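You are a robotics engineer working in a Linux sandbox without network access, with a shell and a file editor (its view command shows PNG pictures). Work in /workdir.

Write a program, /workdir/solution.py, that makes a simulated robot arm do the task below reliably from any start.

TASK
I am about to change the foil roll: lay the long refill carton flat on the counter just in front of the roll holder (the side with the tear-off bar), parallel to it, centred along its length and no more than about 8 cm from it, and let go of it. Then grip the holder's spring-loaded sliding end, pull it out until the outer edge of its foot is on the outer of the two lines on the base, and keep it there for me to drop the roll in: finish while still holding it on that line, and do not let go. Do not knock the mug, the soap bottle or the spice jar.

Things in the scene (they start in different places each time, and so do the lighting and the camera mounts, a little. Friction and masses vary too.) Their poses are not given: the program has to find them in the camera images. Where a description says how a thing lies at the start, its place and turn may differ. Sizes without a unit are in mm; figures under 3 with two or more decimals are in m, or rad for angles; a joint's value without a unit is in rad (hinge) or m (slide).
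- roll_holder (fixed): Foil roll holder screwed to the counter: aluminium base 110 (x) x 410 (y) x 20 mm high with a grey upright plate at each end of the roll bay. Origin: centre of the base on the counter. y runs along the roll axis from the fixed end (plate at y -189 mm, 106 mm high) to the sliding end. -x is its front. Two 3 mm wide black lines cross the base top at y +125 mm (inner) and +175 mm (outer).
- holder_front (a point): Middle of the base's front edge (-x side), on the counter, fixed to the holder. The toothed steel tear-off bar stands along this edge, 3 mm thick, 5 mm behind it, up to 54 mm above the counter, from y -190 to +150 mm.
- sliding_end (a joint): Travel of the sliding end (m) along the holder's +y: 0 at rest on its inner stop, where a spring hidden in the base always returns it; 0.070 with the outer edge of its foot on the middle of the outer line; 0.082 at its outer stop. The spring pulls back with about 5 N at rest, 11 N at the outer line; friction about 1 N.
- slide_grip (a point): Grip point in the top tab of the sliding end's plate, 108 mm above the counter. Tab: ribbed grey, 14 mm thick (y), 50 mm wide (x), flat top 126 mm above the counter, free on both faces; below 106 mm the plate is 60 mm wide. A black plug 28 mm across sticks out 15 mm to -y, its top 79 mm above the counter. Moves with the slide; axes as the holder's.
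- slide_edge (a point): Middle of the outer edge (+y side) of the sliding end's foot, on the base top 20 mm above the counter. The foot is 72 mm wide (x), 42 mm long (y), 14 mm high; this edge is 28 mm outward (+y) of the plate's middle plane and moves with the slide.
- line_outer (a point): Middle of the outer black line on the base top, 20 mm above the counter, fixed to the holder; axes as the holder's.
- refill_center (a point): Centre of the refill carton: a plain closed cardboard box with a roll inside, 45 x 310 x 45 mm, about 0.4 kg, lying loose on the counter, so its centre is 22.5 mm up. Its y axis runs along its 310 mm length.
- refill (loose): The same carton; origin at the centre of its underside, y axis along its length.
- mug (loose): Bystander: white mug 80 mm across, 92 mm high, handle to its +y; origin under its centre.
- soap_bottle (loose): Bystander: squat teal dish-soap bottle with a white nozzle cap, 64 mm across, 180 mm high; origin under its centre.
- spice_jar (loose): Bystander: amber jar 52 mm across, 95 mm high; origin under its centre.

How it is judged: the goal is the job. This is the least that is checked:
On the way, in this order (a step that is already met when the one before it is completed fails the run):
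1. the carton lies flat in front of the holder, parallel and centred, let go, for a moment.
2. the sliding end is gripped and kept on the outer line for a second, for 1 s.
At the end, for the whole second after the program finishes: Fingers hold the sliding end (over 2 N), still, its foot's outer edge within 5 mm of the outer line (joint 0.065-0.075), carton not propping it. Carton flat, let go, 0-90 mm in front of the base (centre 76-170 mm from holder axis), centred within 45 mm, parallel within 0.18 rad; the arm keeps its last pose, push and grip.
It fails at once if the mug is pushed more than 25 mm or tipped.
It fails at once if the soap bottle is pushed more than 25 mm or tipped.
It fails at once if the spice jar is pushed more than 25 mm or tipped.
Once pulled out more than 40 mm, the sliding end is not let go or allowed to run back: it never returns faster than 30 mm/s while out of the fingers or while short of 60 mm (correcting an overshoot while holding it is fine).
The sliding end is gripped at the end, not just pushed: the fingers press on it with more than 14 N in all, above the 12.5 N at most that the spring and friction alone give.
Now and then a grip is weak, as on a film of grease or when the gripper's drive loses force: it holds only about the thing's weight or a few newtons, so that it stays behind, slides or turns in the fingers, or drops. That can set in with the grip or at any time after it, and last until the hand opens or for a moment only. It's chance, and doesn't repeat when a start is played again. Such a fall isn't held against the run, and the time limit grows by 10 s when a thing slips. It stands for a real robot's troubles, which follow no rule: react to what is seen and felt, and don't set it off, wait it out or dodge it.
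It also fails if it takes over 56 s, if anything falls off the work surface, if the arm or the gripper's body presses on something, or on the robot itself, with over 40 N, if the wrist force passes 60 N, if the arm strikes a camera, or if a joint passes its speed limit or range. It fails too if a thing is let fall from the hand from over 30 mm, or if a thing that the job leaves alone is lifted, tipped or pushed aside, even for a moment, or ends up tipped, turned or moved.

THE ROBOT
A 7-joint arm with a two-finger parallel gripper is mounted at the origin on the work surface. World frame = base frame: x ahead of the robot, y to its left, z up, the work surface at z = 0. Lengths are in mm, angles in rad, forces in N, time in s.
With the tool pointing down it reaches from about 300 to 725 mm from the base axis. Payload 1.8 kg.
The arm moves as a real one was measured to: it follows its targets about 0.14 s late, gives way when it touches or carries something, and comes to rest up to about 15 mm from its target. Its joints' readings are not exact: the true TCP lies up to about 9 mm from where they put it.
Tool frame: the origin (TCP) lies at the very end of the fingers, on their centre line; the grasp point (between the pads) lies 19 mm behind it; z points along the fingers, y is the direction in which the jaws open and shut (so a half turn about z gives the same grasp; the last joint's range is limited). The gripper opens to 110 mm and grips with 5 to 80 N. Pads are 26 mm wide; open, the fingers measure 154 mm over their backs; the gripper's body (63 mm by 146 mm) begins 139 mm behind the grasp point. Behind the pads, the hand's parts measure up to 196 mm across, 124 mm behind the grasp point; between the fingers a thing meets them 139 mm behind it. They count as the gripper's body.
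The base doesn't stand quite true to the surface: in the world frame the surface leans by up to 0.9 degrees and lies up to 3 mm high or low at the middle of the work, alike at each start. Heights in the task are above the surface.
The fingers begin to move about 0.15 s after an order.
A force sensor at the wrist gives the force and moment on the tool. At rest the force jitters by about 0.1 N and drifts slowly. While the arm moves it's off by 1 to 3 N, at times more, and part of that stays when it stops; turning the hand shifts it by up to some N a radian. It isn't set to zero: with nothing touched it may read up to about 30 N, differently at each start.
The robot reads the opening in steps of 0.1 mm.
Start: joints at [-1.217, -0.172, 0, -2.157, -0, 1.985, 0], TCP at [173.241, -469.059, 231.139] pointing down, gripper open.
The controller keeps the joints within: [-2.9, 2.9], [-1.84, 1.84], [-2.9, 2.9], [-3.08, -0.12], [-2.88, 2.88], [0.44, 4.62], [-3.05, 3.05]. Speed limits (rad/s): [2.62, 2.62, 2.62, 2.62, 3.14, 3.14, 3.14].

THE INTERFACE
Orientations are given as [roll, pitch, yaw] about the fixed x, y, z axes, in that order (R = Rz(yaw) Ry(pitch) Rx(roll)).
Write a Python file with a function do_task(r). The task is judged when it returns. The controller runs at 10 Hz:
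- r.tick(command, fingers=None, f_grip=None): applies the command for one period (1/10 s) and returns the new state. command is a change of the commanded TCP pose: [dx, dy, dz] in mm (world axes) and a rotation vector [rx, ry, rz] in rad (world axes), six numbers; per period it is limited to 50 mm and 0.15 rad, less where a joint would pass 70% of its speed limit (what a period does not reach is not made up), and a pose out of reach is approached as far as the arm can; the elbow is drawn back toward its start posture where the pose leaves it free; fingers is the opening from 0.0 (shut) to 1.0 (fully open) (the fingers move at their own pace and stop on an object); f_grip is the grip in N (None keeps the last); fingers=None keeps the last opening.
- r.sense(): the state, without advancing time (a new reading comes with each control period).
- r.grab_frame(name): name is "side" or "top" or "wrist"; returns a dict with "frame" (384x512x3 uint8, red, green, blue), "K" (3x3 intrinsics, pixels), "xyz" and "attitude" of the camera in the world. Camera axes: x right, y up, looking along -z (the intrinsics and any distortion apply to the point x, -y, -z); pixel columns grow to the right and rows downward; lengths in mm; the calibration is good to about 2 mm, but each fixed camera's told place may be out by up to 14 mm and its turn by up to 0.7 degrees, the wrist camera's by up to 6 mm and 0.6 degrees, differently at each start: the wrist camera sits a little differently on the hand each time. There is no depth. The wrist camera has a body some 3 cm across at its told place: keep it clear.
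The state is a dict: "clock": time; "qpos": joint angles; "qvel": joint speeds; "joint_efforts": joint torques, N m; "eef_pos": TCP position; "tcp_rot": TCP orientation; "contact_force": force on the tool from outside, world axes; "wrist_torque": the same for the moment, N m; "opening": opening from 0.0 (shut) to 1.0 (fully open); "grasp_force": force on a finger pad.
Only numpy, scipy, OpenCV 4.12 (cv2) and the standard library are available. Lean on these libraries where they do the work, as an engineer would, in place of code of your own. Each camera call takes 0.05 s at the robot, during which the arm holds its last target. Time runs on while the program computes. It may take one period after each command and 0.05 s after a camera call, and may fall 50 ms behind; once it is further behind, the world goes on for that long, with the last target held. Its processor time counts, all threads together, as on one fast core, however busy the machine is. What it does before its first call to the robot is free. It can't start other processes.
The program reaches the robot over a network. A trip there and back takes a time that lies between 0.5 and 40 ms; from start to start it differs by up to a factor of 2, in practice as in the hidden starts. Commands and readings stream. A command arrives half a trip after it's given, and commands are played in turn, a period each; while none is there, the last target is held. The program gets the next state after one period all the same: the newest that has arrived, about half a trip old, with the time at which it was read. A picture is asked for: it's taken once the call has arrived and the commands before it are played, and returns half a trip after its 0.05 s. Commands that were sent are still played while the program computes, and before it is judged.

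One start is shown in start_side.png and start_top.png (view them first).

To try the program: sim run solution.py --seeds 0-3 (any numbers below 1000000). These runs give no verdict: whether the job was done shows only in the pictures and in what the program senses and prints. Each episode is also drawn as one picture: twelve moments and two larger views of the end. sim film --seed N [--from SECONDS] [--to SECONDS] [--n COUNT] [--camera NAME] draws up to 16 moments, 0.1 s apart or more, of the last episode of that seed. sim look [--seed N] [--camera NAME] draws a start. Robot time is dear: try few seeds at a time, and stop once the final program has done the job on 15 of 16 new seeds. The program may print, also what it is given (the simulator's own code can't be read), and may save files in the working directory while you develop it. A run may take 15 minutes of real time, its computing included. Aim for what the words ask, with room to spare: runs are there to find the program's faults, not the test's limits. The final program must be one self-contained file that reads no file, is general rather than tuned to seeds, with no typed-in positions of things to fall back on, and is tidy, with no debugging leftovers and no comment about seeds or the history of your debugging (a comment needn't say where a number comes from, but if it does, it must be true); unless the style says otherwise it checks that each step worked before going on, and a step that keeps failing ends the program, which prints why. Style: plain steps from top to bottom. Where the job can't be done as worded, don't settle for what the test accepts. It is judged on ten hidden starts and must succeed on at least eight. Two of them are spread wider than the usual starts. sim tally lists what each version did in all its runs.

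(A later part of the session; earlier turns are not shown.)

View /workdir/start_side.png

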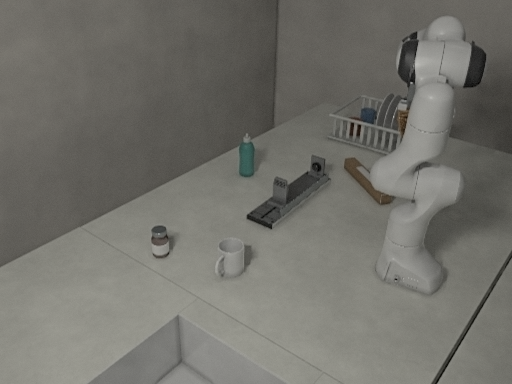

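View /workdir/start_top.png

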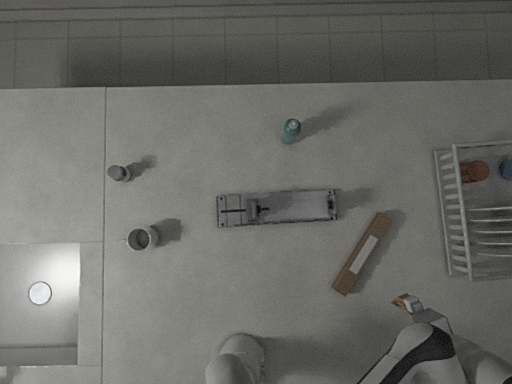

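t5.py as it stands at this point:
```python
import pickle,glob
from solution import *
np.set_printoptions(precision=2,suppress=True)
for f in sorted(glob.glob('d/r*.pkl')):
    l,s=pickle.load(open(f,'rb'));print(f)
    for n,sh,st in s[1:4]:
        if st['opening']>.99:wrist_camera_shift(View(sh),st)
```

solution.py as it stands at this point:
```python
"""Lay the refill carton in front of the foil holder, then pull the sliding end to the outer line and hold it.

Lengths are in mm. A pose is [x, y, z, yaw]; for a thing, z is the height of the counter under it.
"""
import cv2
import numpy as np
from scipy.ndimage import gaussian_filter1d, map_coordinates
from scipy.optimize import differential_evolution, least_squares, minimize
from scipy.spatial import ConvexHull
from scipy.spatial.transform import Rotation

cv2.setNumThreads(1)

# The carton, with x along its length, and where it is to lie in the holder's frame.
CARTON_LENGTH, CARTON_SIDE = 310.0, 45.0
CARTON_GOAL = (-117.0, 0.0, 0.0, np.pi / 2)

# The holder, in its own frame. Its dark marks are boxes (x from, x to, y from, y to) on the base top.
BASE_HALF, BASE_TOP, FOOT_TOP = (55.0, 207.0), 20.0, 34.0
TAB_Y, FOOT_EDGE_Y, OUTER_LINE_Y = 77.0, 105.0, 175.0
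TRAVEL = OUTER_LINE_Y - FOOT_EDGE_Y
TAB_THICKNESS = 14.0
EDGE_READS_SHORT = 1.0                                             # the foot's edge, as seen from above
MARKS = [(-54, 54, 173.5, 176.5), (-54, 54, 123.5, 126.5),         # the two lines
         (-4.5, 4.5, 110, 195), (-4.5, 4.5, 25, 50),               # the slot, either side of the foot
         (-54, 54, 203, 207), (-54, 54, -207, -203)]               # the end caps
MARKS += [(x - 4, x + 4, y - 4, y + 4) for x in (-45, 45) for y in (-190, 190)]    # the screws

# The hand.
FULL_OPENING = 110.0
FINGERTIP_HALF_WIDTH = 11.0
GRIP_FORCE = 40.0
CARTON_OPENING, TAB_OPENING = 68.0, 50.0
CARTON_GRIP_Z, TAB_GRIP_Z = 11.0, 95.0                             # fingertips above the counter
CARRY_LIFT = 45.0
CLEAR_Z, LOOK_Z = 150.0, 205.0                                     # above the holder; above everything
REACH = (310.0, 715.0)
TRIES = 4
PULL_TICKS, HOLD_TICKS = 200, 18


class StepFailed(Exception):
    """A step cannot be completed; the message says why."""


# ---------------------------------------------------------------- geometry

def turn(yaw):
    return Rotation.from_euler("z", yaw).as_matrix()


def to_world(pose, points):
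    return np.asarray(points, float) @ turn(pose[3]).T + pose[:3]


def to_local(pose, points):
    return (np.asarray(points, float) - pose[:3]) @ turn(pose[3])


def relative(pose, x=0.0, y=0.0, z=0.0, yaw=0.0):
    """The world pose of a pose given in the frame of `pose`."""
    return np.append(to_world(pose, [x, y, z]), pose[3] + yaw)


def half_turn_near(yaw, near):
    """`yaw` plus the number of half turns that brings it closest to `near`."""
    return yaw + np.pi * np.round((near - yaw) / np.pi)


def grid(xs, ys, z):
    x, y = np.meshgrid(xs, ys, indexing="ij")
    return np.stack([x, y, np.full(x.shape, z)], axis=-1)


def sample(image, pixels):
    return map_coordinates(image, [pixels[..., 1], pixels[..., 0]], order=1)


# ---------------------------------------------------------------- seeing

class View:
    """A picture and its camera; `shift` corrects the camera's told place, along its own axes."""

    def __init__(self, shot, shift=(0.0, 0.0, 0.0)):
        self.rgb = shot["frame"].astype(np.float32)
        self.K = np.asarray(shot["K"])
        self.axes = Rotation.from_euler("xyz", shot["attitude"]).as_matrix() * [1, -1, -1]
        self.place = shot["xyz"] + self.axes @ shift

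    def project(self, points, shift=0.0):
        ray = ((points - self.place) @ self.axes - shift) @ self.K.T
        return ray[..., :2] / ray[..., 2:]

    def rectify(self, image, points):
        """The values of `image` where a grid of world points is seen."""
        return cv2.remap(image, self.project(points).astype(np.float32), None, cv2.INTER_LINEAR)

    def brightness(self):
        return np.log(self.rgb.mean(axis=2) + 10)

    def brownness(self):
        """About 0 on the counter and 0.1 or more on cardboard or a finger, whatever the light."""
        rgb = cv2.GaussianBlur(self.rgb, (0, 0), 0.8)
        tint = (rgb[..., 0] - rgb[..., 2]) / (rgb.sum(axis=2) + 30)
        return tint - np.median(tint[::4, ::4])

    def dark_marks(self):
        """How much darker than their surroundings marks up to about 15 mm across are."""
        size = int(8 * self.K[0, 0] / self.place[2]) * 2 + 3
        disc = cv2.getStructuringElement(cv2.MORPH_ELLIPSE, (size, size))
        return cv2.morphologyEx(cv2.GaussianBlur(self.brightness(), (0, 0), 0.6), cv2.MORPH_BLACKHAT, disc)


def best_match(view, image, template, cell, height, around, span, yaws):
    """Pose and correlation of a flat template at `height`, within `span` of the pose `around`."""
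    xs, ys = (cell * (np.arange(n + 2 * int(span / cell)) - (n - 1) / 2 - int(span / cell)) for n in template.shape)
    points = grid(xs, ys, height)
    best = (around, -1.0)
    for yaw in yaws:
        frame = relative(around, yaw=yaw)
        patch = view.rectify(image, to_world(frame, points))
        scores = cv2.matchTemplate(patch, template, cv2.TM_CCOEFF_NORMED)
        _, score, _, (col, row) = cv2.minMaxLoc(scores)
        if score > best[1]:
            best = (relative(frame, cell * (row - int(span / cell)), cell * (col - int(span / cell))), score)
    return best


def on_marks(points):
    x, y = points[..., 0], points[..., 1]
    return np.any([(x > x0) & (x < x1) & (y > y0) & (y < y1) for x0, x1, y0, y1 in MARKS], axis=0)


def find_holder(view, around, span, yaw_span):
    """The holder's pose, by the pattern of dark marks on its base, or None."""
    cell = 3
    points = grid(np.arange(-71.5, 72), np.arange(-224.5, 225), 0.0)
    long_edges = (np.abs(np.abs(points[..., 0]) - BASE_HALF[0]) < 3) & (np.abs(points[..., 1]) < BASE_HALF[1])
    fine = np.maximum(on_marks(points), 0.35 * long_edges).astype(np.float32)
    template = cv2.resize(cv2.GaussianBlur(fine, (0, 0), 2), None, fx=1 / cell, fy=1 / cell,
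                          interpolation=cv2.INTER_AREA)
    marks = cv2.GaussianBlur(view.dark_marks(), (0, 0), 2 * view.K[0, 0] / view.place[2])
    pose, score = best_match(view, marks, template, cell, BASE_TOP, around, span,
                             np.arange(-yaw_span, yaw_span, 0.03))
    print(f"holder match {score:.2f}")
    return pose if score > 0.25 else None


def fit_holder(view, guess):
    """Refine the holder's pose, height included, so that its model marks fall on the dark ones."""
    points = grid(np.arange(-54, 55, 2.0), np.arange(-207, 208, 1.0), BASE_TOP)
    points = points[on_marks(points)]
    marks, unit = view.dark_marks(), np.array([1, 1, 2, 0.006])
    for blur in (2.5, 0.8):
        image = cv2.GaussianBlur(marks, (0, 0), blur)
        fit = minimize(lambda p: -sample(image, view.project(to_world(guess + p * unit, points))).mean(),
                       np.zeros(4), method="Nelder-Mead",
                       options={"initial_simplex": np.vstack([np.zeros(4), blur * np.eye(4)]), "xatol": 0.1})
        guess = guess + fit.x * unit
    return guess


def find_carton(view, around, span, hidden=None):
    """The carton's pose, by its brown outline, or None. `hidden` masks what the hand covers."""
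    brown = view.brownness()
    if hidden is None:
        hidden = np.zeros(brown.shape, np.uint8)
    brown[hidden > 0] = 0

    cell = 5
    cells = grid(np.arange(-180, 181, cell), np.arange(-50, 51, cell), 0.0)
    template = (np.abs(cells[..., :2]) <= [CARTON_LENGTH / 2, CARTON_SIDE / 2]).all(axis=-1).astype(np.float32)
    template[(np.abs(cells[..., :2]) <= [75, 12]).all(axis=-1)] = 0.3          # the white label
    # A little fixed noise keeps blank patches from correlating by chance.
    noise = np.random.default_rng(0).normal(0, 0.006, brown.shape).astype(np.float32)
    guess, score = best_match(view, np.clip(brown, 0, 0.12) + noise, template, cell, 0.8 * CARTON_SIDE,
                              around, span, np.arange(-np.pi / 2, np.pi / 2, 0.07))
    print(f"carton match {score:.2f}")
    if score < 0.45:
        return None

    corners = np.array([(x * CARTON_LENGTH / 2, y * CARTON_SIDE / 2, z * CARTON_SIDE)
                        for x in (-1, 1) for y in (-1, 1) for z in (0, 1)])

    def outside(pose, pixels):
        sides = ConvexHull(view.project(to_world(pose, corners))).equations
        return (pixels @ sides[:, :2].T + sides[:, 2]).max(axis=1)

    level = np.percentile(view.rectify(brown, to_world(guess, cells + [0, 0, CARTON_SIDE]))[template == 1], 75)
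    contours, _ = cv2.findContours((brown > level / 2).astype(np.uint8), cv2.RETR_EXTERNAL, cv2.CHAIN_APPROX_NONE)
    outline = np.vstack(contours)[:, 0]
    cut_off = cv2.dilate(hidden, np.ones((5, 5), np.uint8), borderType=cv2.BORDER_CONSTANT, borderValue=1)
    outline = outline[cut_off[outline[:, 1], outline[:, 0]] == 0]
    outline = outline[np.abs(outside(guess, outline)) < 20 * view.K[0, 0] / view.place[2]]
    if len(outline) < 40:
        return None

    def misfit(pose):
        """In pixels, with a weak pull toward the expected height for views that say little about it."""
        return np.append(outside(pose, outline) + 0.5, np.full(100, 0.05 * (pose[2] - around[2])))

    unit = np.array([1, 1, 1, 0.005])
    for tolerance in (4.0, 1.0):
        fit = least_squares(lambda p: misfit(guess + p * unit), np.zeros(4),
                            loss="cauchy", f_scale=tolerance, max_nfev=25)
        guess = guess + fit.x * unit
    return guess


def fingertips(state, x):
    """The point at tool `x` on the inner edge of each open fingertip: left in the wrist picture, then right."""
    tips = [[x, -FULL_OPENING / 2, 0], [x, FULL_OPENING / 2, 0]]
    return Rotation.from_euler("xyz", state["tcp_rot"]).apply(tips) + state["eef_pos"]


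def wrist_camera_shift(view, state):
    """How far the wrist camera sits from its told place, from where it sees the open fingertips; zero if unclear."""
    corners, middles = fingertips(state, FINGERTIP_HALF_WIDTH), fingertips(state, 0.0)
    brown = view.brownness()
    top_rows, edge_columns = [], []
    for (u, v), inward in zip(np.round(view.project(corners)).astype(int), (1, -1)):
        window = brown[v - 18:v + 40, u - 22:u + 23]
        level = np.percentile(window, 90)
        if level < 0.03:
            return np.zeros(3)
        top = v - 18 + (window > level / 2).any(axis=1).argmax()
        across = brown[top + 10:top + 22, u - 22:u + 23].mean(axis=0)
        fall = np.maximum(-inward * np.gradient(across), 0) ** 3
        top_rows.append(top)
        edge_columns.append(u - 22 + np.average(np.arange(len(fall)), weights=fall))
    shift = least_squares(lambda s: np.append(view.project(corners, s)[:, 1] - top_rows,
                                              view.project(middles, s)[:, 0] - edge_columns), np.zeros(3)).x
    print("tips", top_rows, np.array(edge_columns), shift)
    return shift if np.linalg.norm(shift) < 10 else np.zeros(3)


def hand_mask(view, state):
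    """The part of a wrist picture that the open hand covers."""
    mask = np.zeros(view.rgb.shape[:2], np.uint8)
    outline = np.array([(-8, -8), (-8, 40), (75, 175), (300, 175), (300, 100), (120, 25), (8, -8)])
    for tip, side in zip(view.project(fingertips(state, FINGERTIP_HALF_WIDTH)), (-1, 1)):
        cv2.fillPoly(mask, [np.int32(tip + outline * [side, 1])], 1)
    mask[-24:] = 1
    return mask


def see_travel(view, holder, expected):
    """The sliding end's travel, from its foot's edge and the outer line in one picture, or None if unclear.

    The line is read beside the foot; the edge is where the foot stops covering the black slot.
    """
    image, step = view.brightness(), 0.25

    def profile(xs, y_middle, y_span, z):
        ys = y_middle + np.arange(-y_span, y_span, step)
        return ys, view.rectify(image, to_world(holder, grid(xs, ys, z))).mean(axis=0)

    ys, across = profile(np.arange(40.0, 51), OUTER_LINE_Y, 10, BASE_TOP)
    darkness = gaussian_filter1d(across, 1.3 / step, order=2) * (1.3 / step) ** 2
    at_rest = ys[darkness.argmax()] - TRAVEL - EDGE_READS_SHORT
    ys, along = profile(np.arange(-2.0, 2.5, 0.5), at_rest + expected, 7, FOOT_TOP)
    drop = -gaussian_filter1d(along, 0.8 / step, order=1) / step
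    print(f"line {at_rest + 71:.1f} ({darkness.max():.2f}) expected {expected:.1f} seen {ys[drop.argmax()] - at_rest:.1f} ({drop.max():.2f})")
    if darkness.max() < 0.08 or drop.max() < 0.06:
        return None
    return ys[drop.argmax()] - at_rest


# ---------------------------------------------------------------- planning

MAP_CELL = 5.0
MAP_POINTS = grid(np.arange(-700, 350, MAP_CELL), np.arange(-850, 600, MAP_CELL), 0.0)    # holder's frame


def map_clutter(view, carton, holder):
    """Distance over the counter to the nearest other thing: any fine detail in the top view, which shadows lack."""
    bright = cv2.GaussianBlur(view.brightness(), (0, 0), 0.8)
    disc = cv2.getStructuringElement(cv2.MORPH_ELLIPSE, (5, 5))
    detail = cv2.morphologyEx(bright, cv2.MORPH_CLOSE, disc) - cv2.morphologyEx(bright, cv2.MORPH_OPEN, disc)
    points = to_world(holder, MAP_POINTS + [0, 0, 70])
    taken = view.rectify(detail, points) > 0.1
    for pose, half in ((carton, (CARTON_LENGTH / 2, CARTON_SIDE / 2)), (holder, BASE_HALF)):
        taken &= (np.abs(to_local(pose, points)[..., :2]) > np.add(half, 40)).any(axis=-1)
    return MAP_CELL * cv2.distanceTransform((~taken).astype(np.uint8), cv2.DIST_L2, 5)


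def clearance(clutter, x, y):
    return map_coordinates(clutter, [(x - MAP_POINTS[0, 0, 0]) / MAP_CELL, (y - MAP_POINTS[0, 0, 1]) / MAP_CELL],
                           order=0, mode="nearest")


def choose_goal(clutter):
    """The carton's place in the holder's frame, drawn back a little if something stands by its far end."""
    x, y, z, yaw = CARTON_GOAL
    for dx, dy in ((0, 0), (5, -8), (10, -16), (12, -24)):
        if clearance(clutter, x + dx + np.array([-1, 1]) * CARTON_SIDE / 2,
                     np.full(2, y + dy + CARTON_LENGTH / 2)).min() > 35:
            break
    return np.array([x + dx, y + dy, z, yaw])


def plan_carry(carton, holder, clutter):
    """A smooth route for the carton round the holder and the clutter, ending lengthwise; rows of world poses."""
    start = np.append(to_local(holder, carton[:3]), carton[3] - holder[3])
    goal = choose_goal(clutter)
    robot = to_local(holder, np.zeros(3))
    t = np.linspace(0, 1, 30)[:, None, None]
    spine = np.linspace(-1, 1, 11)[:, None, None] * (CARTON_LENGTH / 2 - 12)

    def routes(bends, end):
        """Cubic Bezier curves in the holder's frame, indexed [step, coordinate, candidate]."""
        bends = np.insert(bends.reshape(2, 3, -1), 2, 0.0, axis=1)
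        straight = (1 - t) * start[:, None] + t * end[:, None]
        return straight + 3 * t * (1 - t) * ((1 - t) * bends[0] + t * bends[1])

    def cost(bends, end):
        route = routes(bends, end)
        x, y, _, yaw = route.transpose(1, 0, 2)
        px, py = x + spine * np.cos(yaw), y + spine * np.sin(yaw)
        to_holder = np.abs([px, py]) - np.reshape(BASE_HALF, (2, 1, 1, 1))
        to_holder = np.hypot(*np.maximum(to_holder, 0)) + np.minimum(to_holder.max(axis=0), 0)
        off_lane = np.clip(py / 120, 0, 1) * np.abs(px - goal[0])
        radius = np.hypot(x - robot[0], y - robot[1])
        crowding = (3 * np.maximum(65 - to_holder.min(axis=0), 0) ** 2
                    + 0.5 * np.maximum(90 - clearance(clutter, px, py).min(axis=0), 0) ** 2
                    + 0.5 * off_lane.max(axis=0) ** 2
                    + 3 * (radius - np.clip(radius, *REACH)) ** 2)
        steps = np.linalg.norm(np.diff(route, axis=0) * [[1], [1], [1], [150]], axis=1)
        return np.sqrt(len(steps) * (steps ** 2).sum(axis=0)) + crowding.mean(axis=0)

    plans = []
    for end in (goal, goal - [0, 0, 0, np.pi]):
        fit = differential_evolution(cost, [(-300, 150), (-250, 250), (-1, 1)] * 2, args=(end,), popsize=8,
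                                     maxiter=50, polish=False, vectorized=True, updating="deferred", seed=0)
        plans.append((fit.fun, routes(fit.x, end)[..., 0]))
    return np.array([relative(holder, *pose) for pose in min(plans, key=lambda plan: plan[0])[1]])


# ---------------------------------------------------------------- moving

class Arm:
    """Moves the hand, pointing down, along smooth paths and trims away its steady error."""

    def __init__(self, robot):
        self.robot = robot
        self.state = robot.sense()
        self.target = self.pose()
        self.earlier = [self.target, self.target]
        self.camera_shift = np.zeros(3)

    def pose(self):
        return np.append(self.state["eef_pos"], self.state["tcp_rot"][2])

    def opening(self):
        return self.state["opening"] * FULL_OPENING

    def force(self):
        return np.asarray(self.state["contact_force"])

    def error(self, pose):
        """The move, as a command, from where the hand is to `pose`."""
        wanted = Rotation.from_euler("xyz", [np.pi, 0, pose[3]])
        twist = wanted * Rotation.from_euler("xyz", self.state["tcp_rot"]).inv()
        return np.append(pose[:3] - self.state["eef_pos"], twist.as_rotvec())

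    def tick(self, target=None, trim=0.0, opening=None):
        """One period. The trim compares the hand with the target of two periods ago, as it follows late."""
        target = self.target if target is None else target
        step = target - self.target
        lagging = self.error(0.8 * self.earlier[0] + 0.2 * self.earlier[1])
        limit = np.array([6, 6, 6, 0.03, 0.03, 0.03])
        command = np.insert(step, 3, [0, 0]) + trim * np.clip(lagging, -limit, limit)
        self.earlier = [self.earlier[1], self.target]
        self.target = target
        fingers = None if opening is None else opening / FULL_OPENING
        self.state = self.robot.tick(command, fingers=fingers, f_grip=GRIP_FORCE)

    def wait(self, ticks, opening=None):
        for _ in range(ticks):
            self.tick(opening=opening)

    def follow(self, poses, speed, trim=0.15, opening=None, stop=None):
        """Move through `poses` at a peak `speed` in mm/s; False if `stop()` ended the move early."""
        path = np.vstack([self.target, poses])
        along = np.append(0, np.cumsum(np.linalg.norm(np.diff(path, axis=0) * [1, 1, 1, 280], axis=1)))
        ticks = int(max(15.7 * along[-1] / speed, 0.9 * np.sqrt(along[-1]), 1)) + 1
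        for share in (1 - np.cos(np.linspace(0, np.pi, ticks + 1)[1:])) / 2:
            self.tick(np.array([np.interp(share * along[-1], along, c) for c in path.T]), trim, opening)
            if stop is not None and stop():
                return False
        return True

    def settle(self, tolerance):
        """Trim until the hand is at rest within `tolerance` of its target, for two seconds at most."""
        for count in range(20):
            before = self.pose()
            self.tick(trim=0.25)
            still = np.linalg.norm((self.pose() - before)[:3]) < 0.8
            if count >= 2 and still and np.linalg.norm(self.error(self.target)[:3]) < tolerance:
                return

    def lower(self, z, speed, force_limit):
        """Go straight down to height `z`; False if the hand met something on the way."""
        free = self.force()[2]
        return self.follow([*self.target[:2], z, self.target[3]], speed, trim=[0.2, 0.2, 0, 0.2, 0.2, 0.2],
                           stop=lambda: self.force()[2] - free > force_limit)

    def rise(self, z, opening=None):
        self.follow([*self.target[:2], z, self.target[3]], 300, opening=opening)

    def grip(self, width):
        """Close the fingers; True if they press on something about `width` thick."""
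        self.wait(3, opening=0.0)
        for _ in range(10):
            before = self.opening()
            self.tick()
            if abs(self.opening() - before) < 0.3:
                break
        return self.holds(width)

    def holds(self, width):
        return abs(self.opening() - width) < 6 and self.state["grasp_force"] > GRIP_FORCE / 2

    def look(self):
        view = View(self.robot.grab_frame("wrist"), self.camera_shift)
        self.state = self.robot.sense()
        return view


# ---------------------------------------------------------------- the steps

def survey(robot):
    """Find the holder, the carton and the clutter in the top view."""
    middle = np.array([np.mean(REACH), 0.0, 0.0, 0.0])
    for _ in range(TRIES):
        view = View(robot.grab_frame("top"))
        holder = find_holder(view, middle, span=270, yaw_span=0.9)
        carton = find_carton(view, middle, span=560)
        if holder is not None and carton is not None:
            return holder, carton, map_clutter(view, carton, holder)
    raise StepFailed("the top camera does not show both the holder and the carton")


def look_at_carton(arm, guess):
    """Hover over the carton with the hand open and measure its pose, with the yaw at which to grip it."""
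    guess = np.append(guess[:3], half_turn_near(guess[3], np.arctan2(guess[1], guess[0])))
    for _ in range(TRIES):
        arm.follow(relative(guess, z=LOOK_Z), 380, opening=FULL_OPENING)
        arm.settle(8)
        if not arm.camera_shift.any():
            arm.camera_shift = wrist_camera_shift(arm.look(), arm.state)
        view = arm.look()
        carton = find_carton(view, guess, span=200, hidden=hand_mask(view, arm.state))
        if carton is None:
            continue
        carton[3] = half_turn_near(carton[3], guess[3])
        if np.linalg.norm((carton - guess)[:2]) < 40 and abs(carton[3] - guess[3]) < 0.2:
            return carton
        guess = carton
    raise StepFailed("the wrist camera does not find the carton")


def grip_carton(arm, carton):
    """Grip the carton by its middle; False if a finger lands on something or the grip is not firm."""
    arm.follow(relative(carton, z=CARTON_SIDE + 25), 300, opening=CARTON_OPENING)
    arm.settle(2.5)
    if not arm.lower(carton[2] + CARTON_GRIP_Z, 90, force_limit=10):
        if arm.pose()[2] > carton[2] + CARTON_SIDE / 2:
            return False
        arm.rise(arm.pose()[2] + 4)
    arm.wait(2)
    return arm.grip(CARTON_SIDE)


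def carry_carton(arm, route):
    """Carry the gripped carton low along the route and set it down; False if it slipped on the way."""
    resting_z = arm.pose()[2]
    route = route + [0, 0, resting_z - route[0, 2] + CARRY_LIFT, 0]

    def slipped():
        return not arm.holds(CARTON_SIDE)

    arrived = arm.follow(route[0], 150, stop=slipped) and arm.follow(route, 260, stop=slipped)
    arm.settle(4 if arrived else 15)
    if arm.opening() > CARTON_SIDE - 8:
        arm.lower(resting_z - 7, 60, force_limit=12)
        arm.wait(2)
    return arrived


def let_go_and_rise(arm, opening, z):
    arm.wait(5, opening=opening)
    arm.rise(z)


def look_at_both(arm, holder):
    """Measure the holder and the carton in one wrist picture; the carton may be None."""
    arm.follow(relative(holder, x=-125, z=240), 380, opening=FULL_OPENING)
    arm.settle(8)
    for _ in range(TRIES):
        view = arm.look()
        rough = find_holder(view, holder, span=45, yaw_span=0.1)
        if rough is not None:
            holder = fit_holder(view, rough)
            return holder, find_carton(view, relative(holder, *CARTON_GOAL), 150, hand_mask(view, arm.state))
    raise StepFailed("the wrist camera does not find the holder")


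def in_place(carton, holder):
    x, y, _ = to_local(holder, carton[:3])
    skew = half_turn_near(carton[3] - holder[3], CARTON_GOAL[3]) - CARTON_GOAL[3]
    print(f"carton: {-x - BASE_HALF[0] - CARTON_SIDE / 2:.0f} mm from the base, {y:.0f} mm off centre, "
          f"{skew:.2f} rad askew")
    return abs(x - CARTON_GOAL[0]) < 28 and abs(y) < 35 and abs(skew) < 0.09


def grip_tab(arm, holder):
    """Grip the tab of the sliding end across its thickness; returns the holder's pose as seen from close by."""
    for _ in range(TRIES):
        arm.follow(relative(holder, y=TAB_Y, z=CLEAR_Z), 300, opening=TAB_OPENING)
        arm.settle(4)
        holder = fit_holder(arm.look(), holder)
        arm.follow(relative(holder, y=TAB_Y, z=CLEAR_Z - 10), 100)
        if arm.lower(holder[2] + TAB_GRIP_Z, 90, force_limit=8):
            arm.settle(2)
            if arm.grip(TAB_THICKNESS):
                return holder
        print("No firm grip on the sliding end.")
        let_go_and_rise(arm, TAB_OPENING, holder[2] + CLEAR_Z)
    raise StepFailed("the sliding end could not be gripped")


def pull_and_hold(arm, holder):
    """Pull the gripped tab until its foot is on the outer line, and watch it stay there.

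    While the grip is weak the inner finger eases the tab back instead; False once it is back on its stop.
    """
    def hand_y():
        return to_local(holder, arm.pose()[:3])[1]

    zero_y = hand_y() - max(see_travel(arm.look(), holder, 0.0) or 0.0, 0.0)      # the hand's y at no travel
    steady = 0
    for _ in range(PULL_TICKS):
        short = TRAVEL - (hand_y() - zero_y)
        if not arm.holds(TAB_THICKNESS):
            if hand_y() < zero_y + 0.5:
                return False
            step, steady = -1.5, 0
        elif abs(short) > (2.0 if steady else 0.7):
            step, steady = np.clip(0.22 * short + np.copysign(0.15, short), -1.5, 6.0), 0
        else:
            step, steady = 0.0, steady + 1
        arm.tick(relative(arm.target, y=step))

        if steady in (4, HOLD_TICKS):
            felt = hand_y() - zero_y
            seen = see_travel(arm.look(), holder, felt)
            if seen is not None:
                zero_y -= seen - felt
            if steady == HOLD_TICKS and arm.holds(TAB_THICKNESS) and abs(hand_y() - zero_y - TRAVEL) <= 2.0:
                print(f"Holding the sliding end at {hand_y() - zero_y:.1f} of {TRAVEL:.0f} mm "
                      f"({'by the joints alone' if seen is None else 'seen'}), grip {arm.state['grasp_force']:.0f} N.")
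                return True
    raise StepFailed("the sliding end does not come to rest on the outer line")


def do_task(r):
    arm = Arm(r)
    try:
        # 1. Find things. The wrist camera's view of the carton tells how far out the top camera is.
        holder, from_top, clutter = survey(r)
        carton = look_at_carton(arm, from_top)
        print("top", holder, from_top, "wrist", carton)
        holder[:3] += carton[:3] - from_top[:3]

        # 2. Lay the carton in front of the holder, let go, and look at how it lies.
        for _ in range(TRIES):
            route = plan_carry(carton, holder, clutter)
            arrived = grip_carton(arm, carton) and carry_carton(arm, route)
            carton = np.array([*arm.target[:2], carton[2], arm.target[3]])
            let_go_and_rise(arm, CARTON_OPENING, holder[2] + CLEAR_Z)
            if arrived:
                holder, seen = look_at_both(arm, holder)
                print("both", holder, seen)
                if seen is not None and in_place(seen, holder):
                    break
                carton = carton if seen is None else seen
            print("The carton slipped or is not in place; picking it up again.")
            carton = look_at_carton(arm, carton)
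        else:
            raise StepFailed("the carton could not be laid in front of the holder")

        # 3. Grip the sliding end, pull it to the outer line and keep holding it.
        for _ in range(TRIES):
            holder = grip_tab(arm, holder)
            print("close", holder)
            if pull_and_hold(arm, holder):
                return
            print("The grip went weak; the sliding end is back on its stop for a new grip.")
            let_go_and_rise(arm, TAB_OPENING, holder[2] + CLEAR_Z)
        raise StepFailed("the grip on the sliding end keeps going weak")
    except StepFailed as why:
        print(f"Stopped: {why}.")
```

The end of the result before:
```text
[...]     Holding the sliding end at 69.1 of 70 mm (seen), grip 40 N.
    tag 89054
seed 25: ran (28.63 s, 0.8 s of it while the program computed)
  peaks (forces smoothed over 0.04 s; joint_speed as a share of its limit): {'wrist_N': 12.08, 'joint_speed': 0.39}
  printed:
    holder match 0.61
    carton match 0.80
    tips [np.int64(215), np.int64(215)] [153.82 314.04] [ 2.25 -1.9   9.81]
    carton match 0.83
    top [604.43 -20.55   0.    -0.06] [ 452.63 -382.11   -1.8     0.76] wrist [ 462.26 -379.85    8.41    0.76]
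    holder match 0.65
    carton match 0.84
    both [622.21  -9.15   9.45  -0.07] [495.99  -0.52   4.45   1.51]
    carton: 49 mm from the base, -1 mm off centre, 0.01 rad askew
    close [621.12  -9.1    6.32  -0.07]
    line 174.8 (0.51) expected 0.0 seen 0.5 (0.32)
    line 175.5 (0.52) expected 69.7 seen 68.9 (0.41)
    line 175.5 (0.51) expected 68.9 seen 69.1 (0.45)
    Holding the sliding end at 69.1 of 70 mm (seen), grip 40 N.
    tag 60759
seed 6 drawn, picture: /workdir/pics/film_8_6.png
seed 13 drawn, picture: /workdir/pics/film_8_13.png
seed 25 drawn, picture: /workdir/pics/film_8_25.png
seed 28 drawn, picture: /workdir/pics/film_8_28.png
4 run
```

```bash
cd /workdir; cat > t6.py <<'E'
import pickle,glob
from solution import *
np.set_printoptions(precision=2,suppress=True,linewidth=200)
rows=[]
for f in sorted(glob.glob('d/r*.pkl')):
    l,s=pickle.load(open(f,'rb'));n,sh,st=s[1];v=View(sh);b=v.brownness()
    print(f,v.project(fingertips(st,0.)).ravel(),v.K[0,0])
    cr=lambda im:np.hstack([im[200:260,135:180],im[200:260,295:340]])
    rows.append(np.vstack([cr(sh['frame'][...,::-1]),np.dstack([cr(b*1500).clip(0,255).astype('u1')]*3)]))
cv2.imwrite('m.png',cv2.resize(np.vstack([np.hstack(rows[:3]),np.hstack(rows[3:6])]),None,fx=6,fy=6,interpolation=cv2.INTER_NEAREST))
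E
python t6.py
```

View /workdir/m.png

View /workdir/pics/film_8_28.png

```text
d/r51353.pkl [161.22 226.5  314.63 226.73] 324.301392049133
d/r60759.pkl [161.28 226.4  314.74 226.16] 324.301392049133
d/r78521.pkl [161.04 226.27 314.69 226.22] 324.301392049133
d/r83199.pkl [161.12 225.8  314.65 225.65] 324.301392049133
d/r89054.pkl [161.27 226.03 314.67 226.1 ] 324.301392049133
d/r89879.pkl [161.01 226.04 314.5  226.06] 324.301392049133
```

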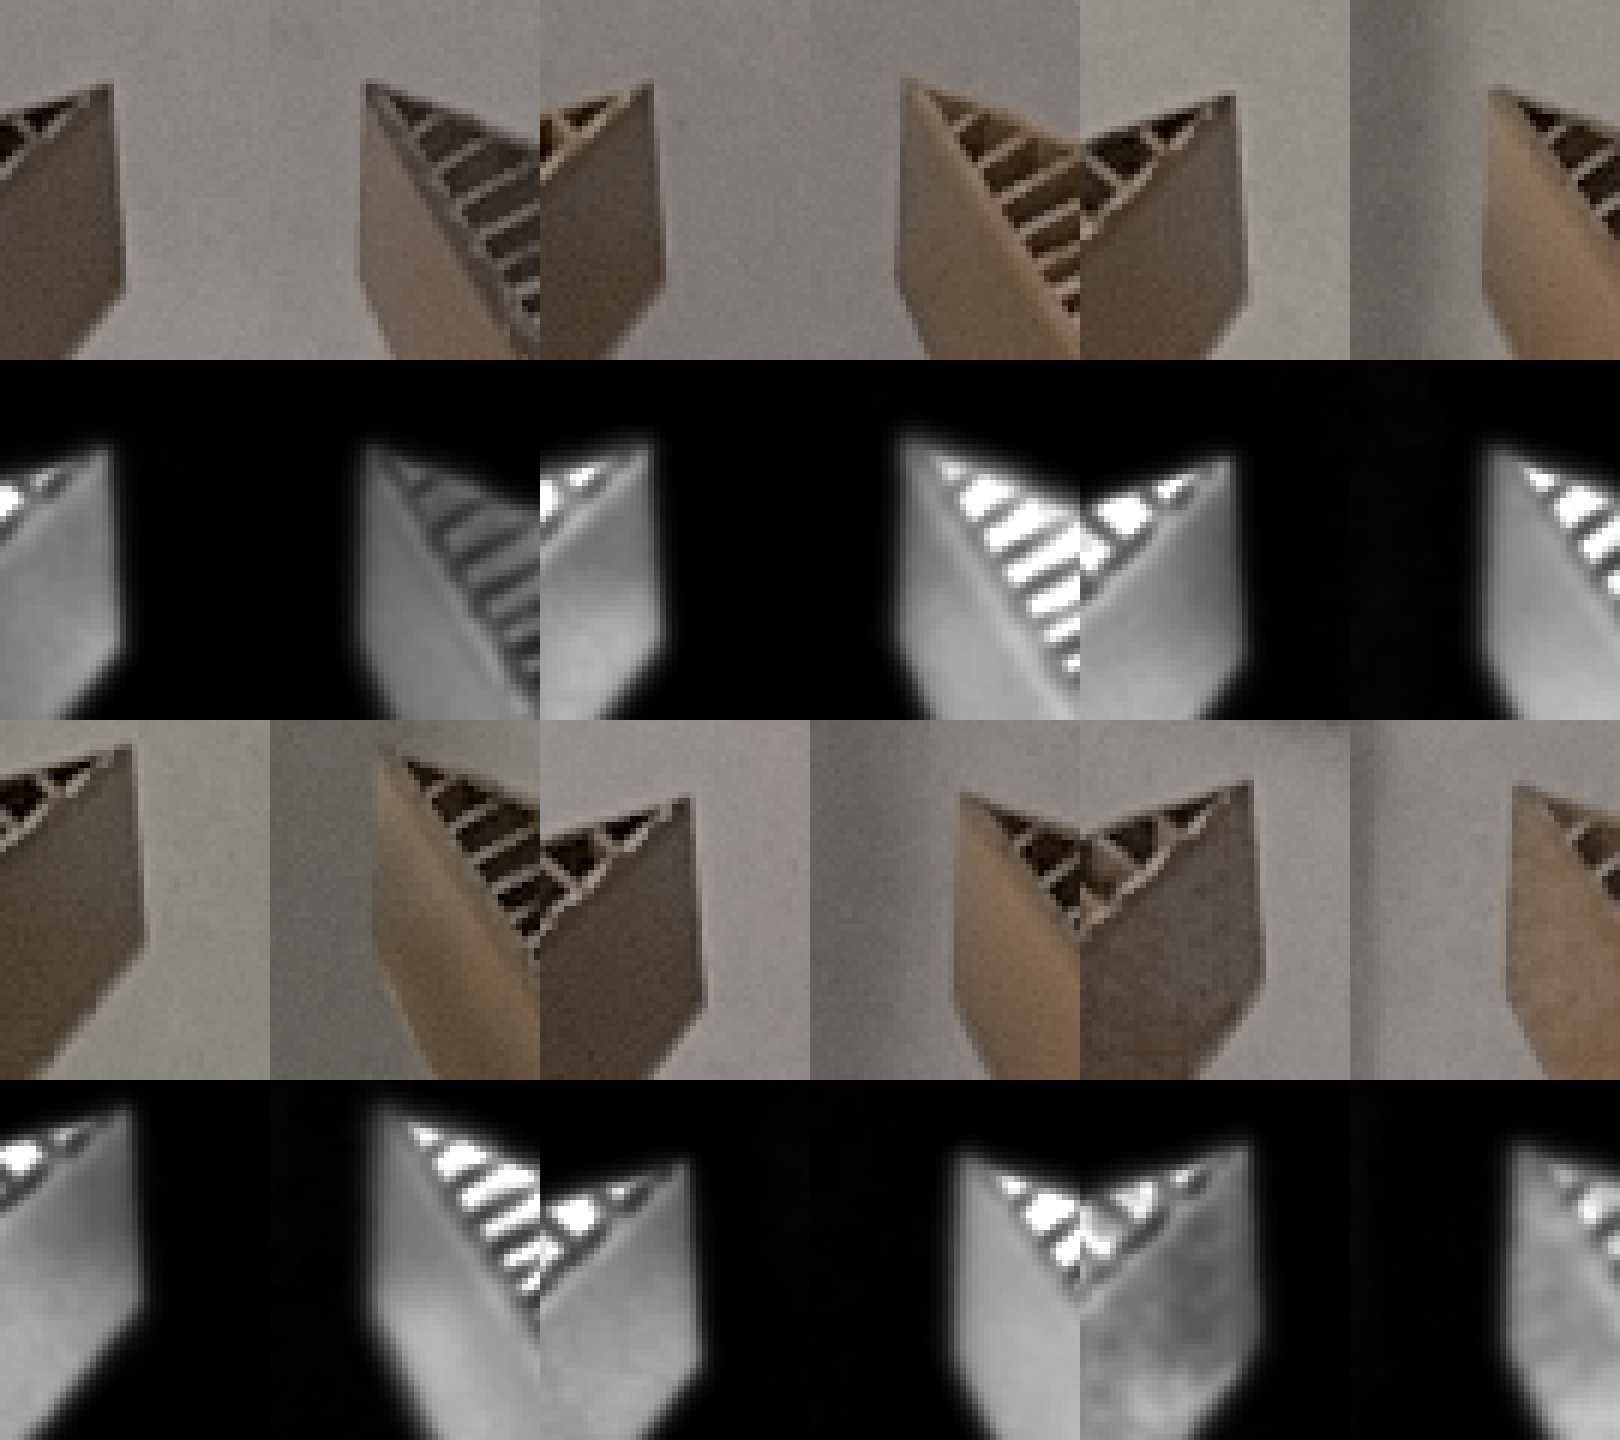

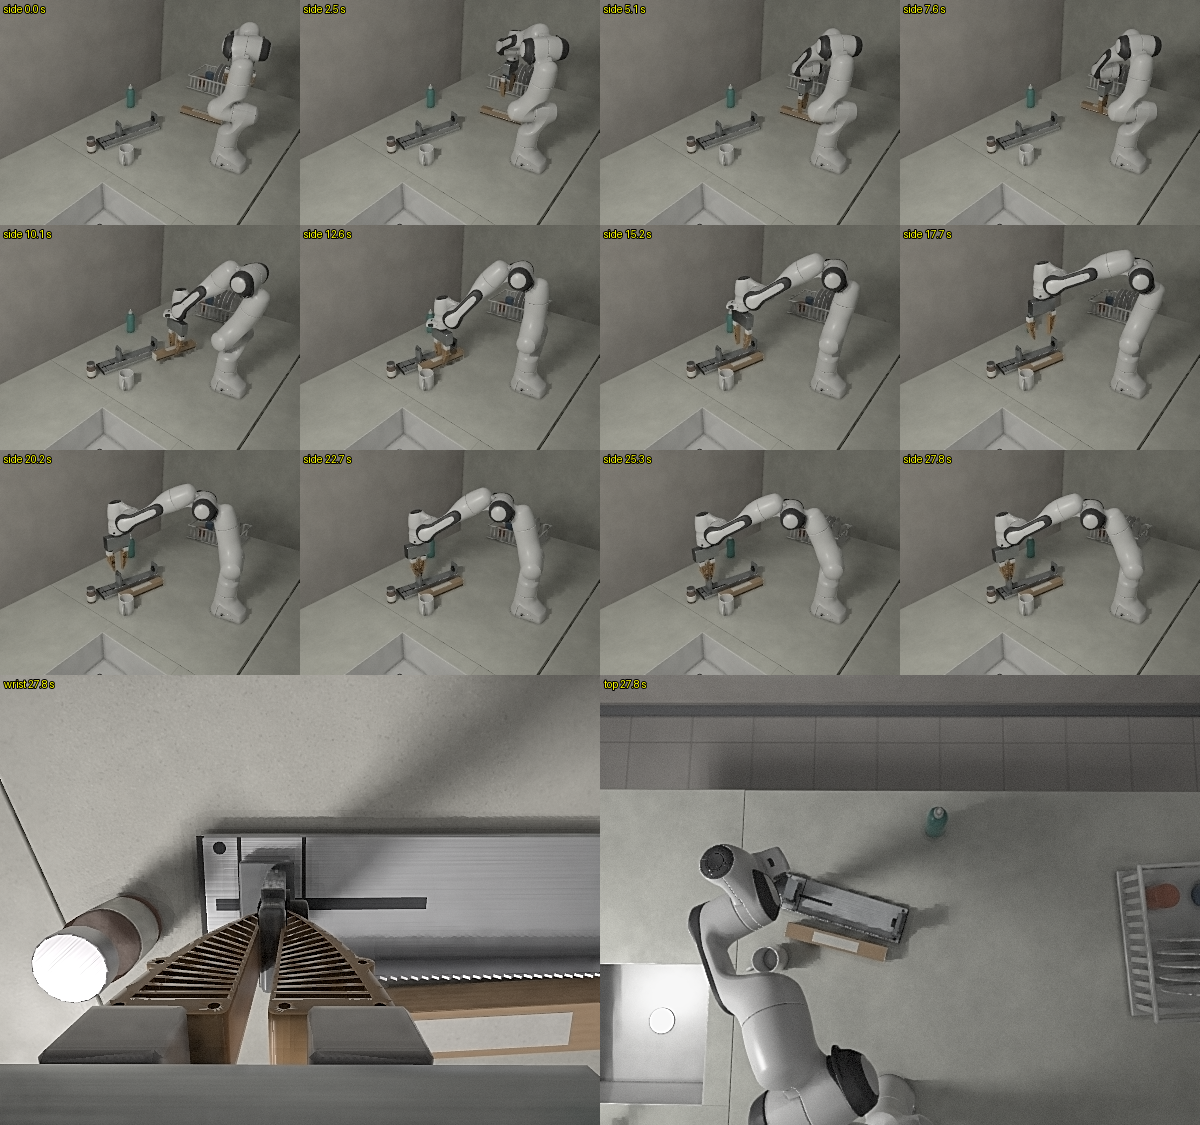

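```bash
cd /workdir; python - <<'E'
s=open('solution.py').read()
def cut(a,b,new):
    global s
    i=s.index(a);j=s.index(b,i) if b else len(s);s=s[:i]+new+s[j:]
cut("        window = brown[v - 18","    shift = least_sq",'''        window = brown[v - 18:v + 45, u - 22:u + 23]
        level = np.percentile(window, 80)
        if level < 0.03:
            return np.zeros(3)
        top = (window > level / 2).any(axis=1).argmax()
        finger_width = (window[top + 10:top + 24] > level / 2).sum(axis=1).mean()
        top_rows.append(v - 18.5 + top)
        edge_columns.append(u + inward * (finger_width - 22.5))
''')
s=s.replace("FINGERTIP_HALF_WIDTH = 11.0","FINGERTIP_HALF_WIDTH = 12.5")
s=s.replace('''def fit_holder(view, guess):
    """Refine the holder's pose, height included, so that its model marks fall on the dark ones."""''','''def fit_holder(view, guess, with_height=True):
    """Refine the holder's pose so that its model marks fall on the dark ones."""''')
s=s.replace("np.array([1, 1, 2, 0.006])","np.array([1, 1, 2 * with_height, 0.006])")
s=s.replace('''            return holder, carton, map_clutter''','''            holder = fit_holder(view, holder, with_height=False)
            return holder, carton, map_clutter''')
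open('solution.py','w').write(s)
E
python t5.py
cat solution.py > touch.py; cat >> touch.py <<'E'
def do_task(r):
    np.set_printoptions(precision=2,suppress=True)
    arm=Arm(r);h,c0,cl=survey(r);c=look_at_carton(arm,c0);h[:3]+=c[:3]-c0[:3];print('top',h)
    def touch(z):
        f=arm.force()[2]
        for i in range(60):
            arm.tick(arm.target-[0,0,1.5,0],trim=[.2,.2,0,.2,.2,.2])
            if arm.force()[2]-f>4:break
        arm.wait(2);return arm.pose()[2]-z
    arm.follow(relative(c,z=70),300,opening=80);arm.settle(3);arm.lower(c[2]+12,90,8)
    print('CARTON',c[2],'touch',touch(0));arm.rise(160)
    h,_=look_at_both(arm,h);print('both',h)
    arm.follow(relative(h,y=TAB_Y,z=150),300,opening=50);arm.settle(3);h=fit_holder(arm.look(),h)
    arm.follow(relative(h,y=TAB_Y,z=140),100,opening=0);arm.settle(3)
    print('HOLDER',h,'touch',touch(126))
E
sim run touch.py --seeds 0,6,25 | grep -v match
```

```text
d/r51353.pkl
tips [np.float64(214.5), np.float64(214.5)] [154.43 309.5 ] [ 4.09 -3.19  2.49]
tips [np.float64(214.5), np.float64(214.5)] [154.36 309.5 ] [ 4.13 -3.13  2.61]
tips [np.float64(190.5), np.float64(190.5)] [138.5  336.36] [-2.77 12.5  51.98]
d/r60759.pkl
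tips [np.float64(213.5), np.float64(213.5)] [154.14 310.21] [ 3.89 -2.66  3.89]
tips [np.float64(213.5), np.float64(213.5)] [154.14 310.29] [ 3.83 -2.74  3.99]
tips [np.float64(190.5), np.float64(191.5)] [138.07 336.  ] [-2.43 12.42 52.11]
d/r78521.pkl
tips [np.float64(215.5), np.float64(214.5)] [160.71 317.14] [-0.98 -3.72  4.12]
tips [np.float64(215.5), np.float64(214.5)] [160.71 317.14] [-1.03 -3.83  4.21]
tips [np.float64(190.5), np.float64(190.5)] [137.5 337.5] [-2.79 12.51 53.95]
d/r83199.pkl
tips [np.float64(204.5), np.float64(205.5)] [157.   312.93] [1.86 2.85 3.57]
tips [np.float64(204.5), np.float64(205.5)] [157.   312.86] [1.84 2.85 3.48]
tips [np.float64(202.5), np.float64(204.5)] [158.36 312.93] [1.75 4.17 1.6 ]
d/r89054.pkl
tips [np.float64(213.5), np.float64(212.5)] [160.14 318.5 ] [-1.35 -2.28  7.28]
tips [np.float64(213.5), np.float64(212.5)] [160.14 318.5 ] [-1.39 -2.41  7.2 ]
tips [np.float64(212.5), np.float64(212.5)] [160.21 318.5 ] [-1.39 -1.75  6.98]
d/r89879.pkl
tips [np.float64(210.5), np.float64(210.5)] [163.57 320.5 ] [-3.29 -0.68  5.1 ]
tips [np.float64(210.5), np.float64(210.5)] [163.57 320.5 ] [-3.3  -0.7   5.09]
tips [np.float64(209.5), np.float64(210.5)] [163.5  320.71] [-3.14 -0.3   5.5 ]
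seed 0: ran (18.97 s, 0.72 s of it while the program computed)
  peaks (forces smoothed over 0.04 s; joint_speed as a share of its limit): {'wrist_N': 4.84, 'joint_speed': 0.31}
  printed:
    tips [np.float64(215.5), np.float64(214.5)] [160.71 317.21] [-1.   -3.71  4.23]
    top [595.72  77.83   4.17  -0.3 ]
    CARTON 3.5216066991086676 touch 7.647544832051004
    both [593.53  82.47   4.93  -0.29]
    HOLDER [592.71  81.8    2.45  -0.28] touch 6.167923388048251
seed 6: ran (18.42 s, 0.63 s of it while the program computed)
  peaks (forces smoothed over 0.04 s; joint_speed as a share of its limit): {'wrist_N': 4.1, 'joint_speed': 0.34}
  printed:
    tips [np.float64(213.5), np.float64(212.5)] [160.14 318.5 ] [-1.35 -2.27  7.28]
    top [642.26  53.49   3.44  -0.07]
    CARTON 2.3904444282607953 touch 7.653119206152924
    both [645.66  57.52   4.25  -0.07]
    HOLDER [645.18  57.69   2.99  -0.07] touch 5.901738095231849
seed 25: ran (20.38 s, 0.74 s of it while the program computed)
  peaks (forces smoothed over 0.04 s; joint_speed as a share of its limit): {'wrist_N': 5.29, 'joint_speed': 0.37}
  printed:
    tips [np.float64(213.5), np.float64(213.5)] [154.14 310.21] [ 3.89 -2.66  3.89]
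    top [617.79 -20.77   5.95  -0.07]
    CARTON 4.1515190663930035 touch 8.842025726358914
    both [623.73 -13.39   5.07  -0.07]
    HOLDER [622.78 -13.19   2.05  -0.07] touch 6.004387052508605
seed 0 drawn, picture: /workdir/pics/film_11_0.png
seed 6 drawn, picture: /workdir/pics/film_11_6.png
seed 25 drawn, picture: /workdir/pics/film_11_25.png
3 run
```

```bash
cd /workdir; python - <<'E'
s=open('solution.py').read()
s=s.replace("FINGERTIP_HALF_WIDTH = 12.5","FINGERTIP_HALF_WIDTH, FINGERTIP_HALF_GAP = 11.5, 56.0              # as the wrist camera sees the open hand")
s=s.replace("[[x, -FULL_OPENING / 2, 0], [x, FULL_OPENING / 2, 0]]","[[x, -FINGERTIP_HALF_GAP, 0], [x, FINGERTIP_HALF_GAP, 0]]")
open('solution.py','w').write(s)
w=open('wrap.txt').read()
w=w.replace("            st=r.tick(c,","""            o=r.sense()['opening']*110
            if fingers is not None:
                if fingers>0.1:S['weak']=False;S['n']=0
                S['f']=fingers
            if S['f']==0 and r.sense()['grasp_force']>1:S['n']+=1
            if S['drop']>0:
                S['drop']-=1;fingers=0.5 if S['drop'] else 0.
            if S['n']==28 and o>35 and not S['c']:S['c']=1;S['drop']=3;print('inject drop',r.sense()['clock'])
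            if S['n']==18 and o<20 and not S['t']:S['t']=1;S['weak']=True;print('inject weak',r.sense()['clock'])
            if S['weak']:f_grip=5
            st=r.tick(c,""").replace("    class W","    S=dict(weak=False,n=0,f=1,c=0,t=0,drop=0)\n    class W")
open('wrapf.txt','w').write(w)
E
cat solution.py wrapf.txt > dev.py; sim run dev.py --seeds 0,36
```

```text
seed 0: ran (60.46 s, 1.06 s of it while the program computed)
  peaks (forces smoothed over 0.04 s; joint_speed as a share of its limit): {'wrist_N': 14.13, 'joint_speed': 0.41}
  printed:
    holder match 0.68
    carton match 0.73
    tips [np.float64(215.5), np.float64(214.5)] [160.57 317.36] [-0.81 -2.99  0.5 ]
    carton match 0.79
    top [598.25  78.05   0.    -0.3 ] [ 490.83 -227.77   -0.65    0.22] wrist [ 488.44 -228.16    7.28    0.23]
    inject drop 9.9333
    The carton slipped or is not in place; picking it up again.
    carton match 0.81
    The carton slipped or is not in place; picking it up again.
    carton match 0.80
    holder match 0.70
    carton match 0.82
    both [593.56  82.54   8.91  -0.29] [486.78 119.34   6.14   1.27]
    carton: 35 mm from the base, 5 mm off centre, -0.01 rad askew
    close [592.66  81.64   6.23  -0.28]
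    line 174.5 (0.64) expected 0.0 seen 0.2 (0.30)
    inject weak 44.7833
    The grip went weak; the sliding end is back on its stop for a new grip.
    close [593.1   81.62   6.29  -0.28]
    line 174.5 (0.64) expected 0.0 seen 0.0 (0.40)
    line 174.8 (0.60) expected 70.2 seen 69.9 (0.29)
    line 174.8 (0.65) expected 70.2 seen 70.2 (0.27)
    Holding the sliding end at 70.2 of 70 mm (seen), grip 40 N.
    tag 78521
seed 36: ran (48.92 s, 0.88 s of it while the program computed)
  peaks (forces smoothed over 0.04 s; joint_speed as a share of its limit): {'wrist_N': 12.16, 'joint_speed': 0.36}
  printed:
    holder match 0.64
    carton match 0.73
    tips [np.float64(207.5), np.float64(208.5)] [162.14 318.86] [-1.82  1.86  0.52]
    carton match 0.82
    top [ 481.03 -116.5     0.     -0.06] [ 440.52 -413.67   -2.08   -0.28] wrist [ 451.35 -406.26    3.81   -0.28]
    inject drop 9.375
    The carton slipped or is not in place; picking it up again.
    carton match 0.88
    holder match 0.74
    carton match 0.83
    both [ 492.65 -110.76    8.02   -0.05] [ 375.92 -101.32    0.45    1.51]
    carton: 40 mm from the base, 3 mm off centre, -0.01 rad askew
    close [ 491.89 -109.86    5.16   -0.05]
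    line 175.0 (0.36) expected 0.0 seen 0.8 (0.32)
    inject weak 31.5333
    The grip went weak; the sliding end is back on its stop for a new grip.
    close [ 491.64 -109.78    5.05   -0.06]
    line 175.0 (0.36) expected 0.0 seen 0.8 (0.31)
    line 175.8 (0.56) expected 71.1 seen 70.6 (0.36)
    line 176.0 (0.56) expected 70.6 seen 70.4 (0.37)
    Holding the sliding end at 70.4 of 70 mm (seen), grip 40 N.
    tag 85396
seed 0 drawn, picture: /workdir/pics/film_13_0.png
seed 36 drawn, picture: /workdir/pics/film_13_36.png
2 run
```

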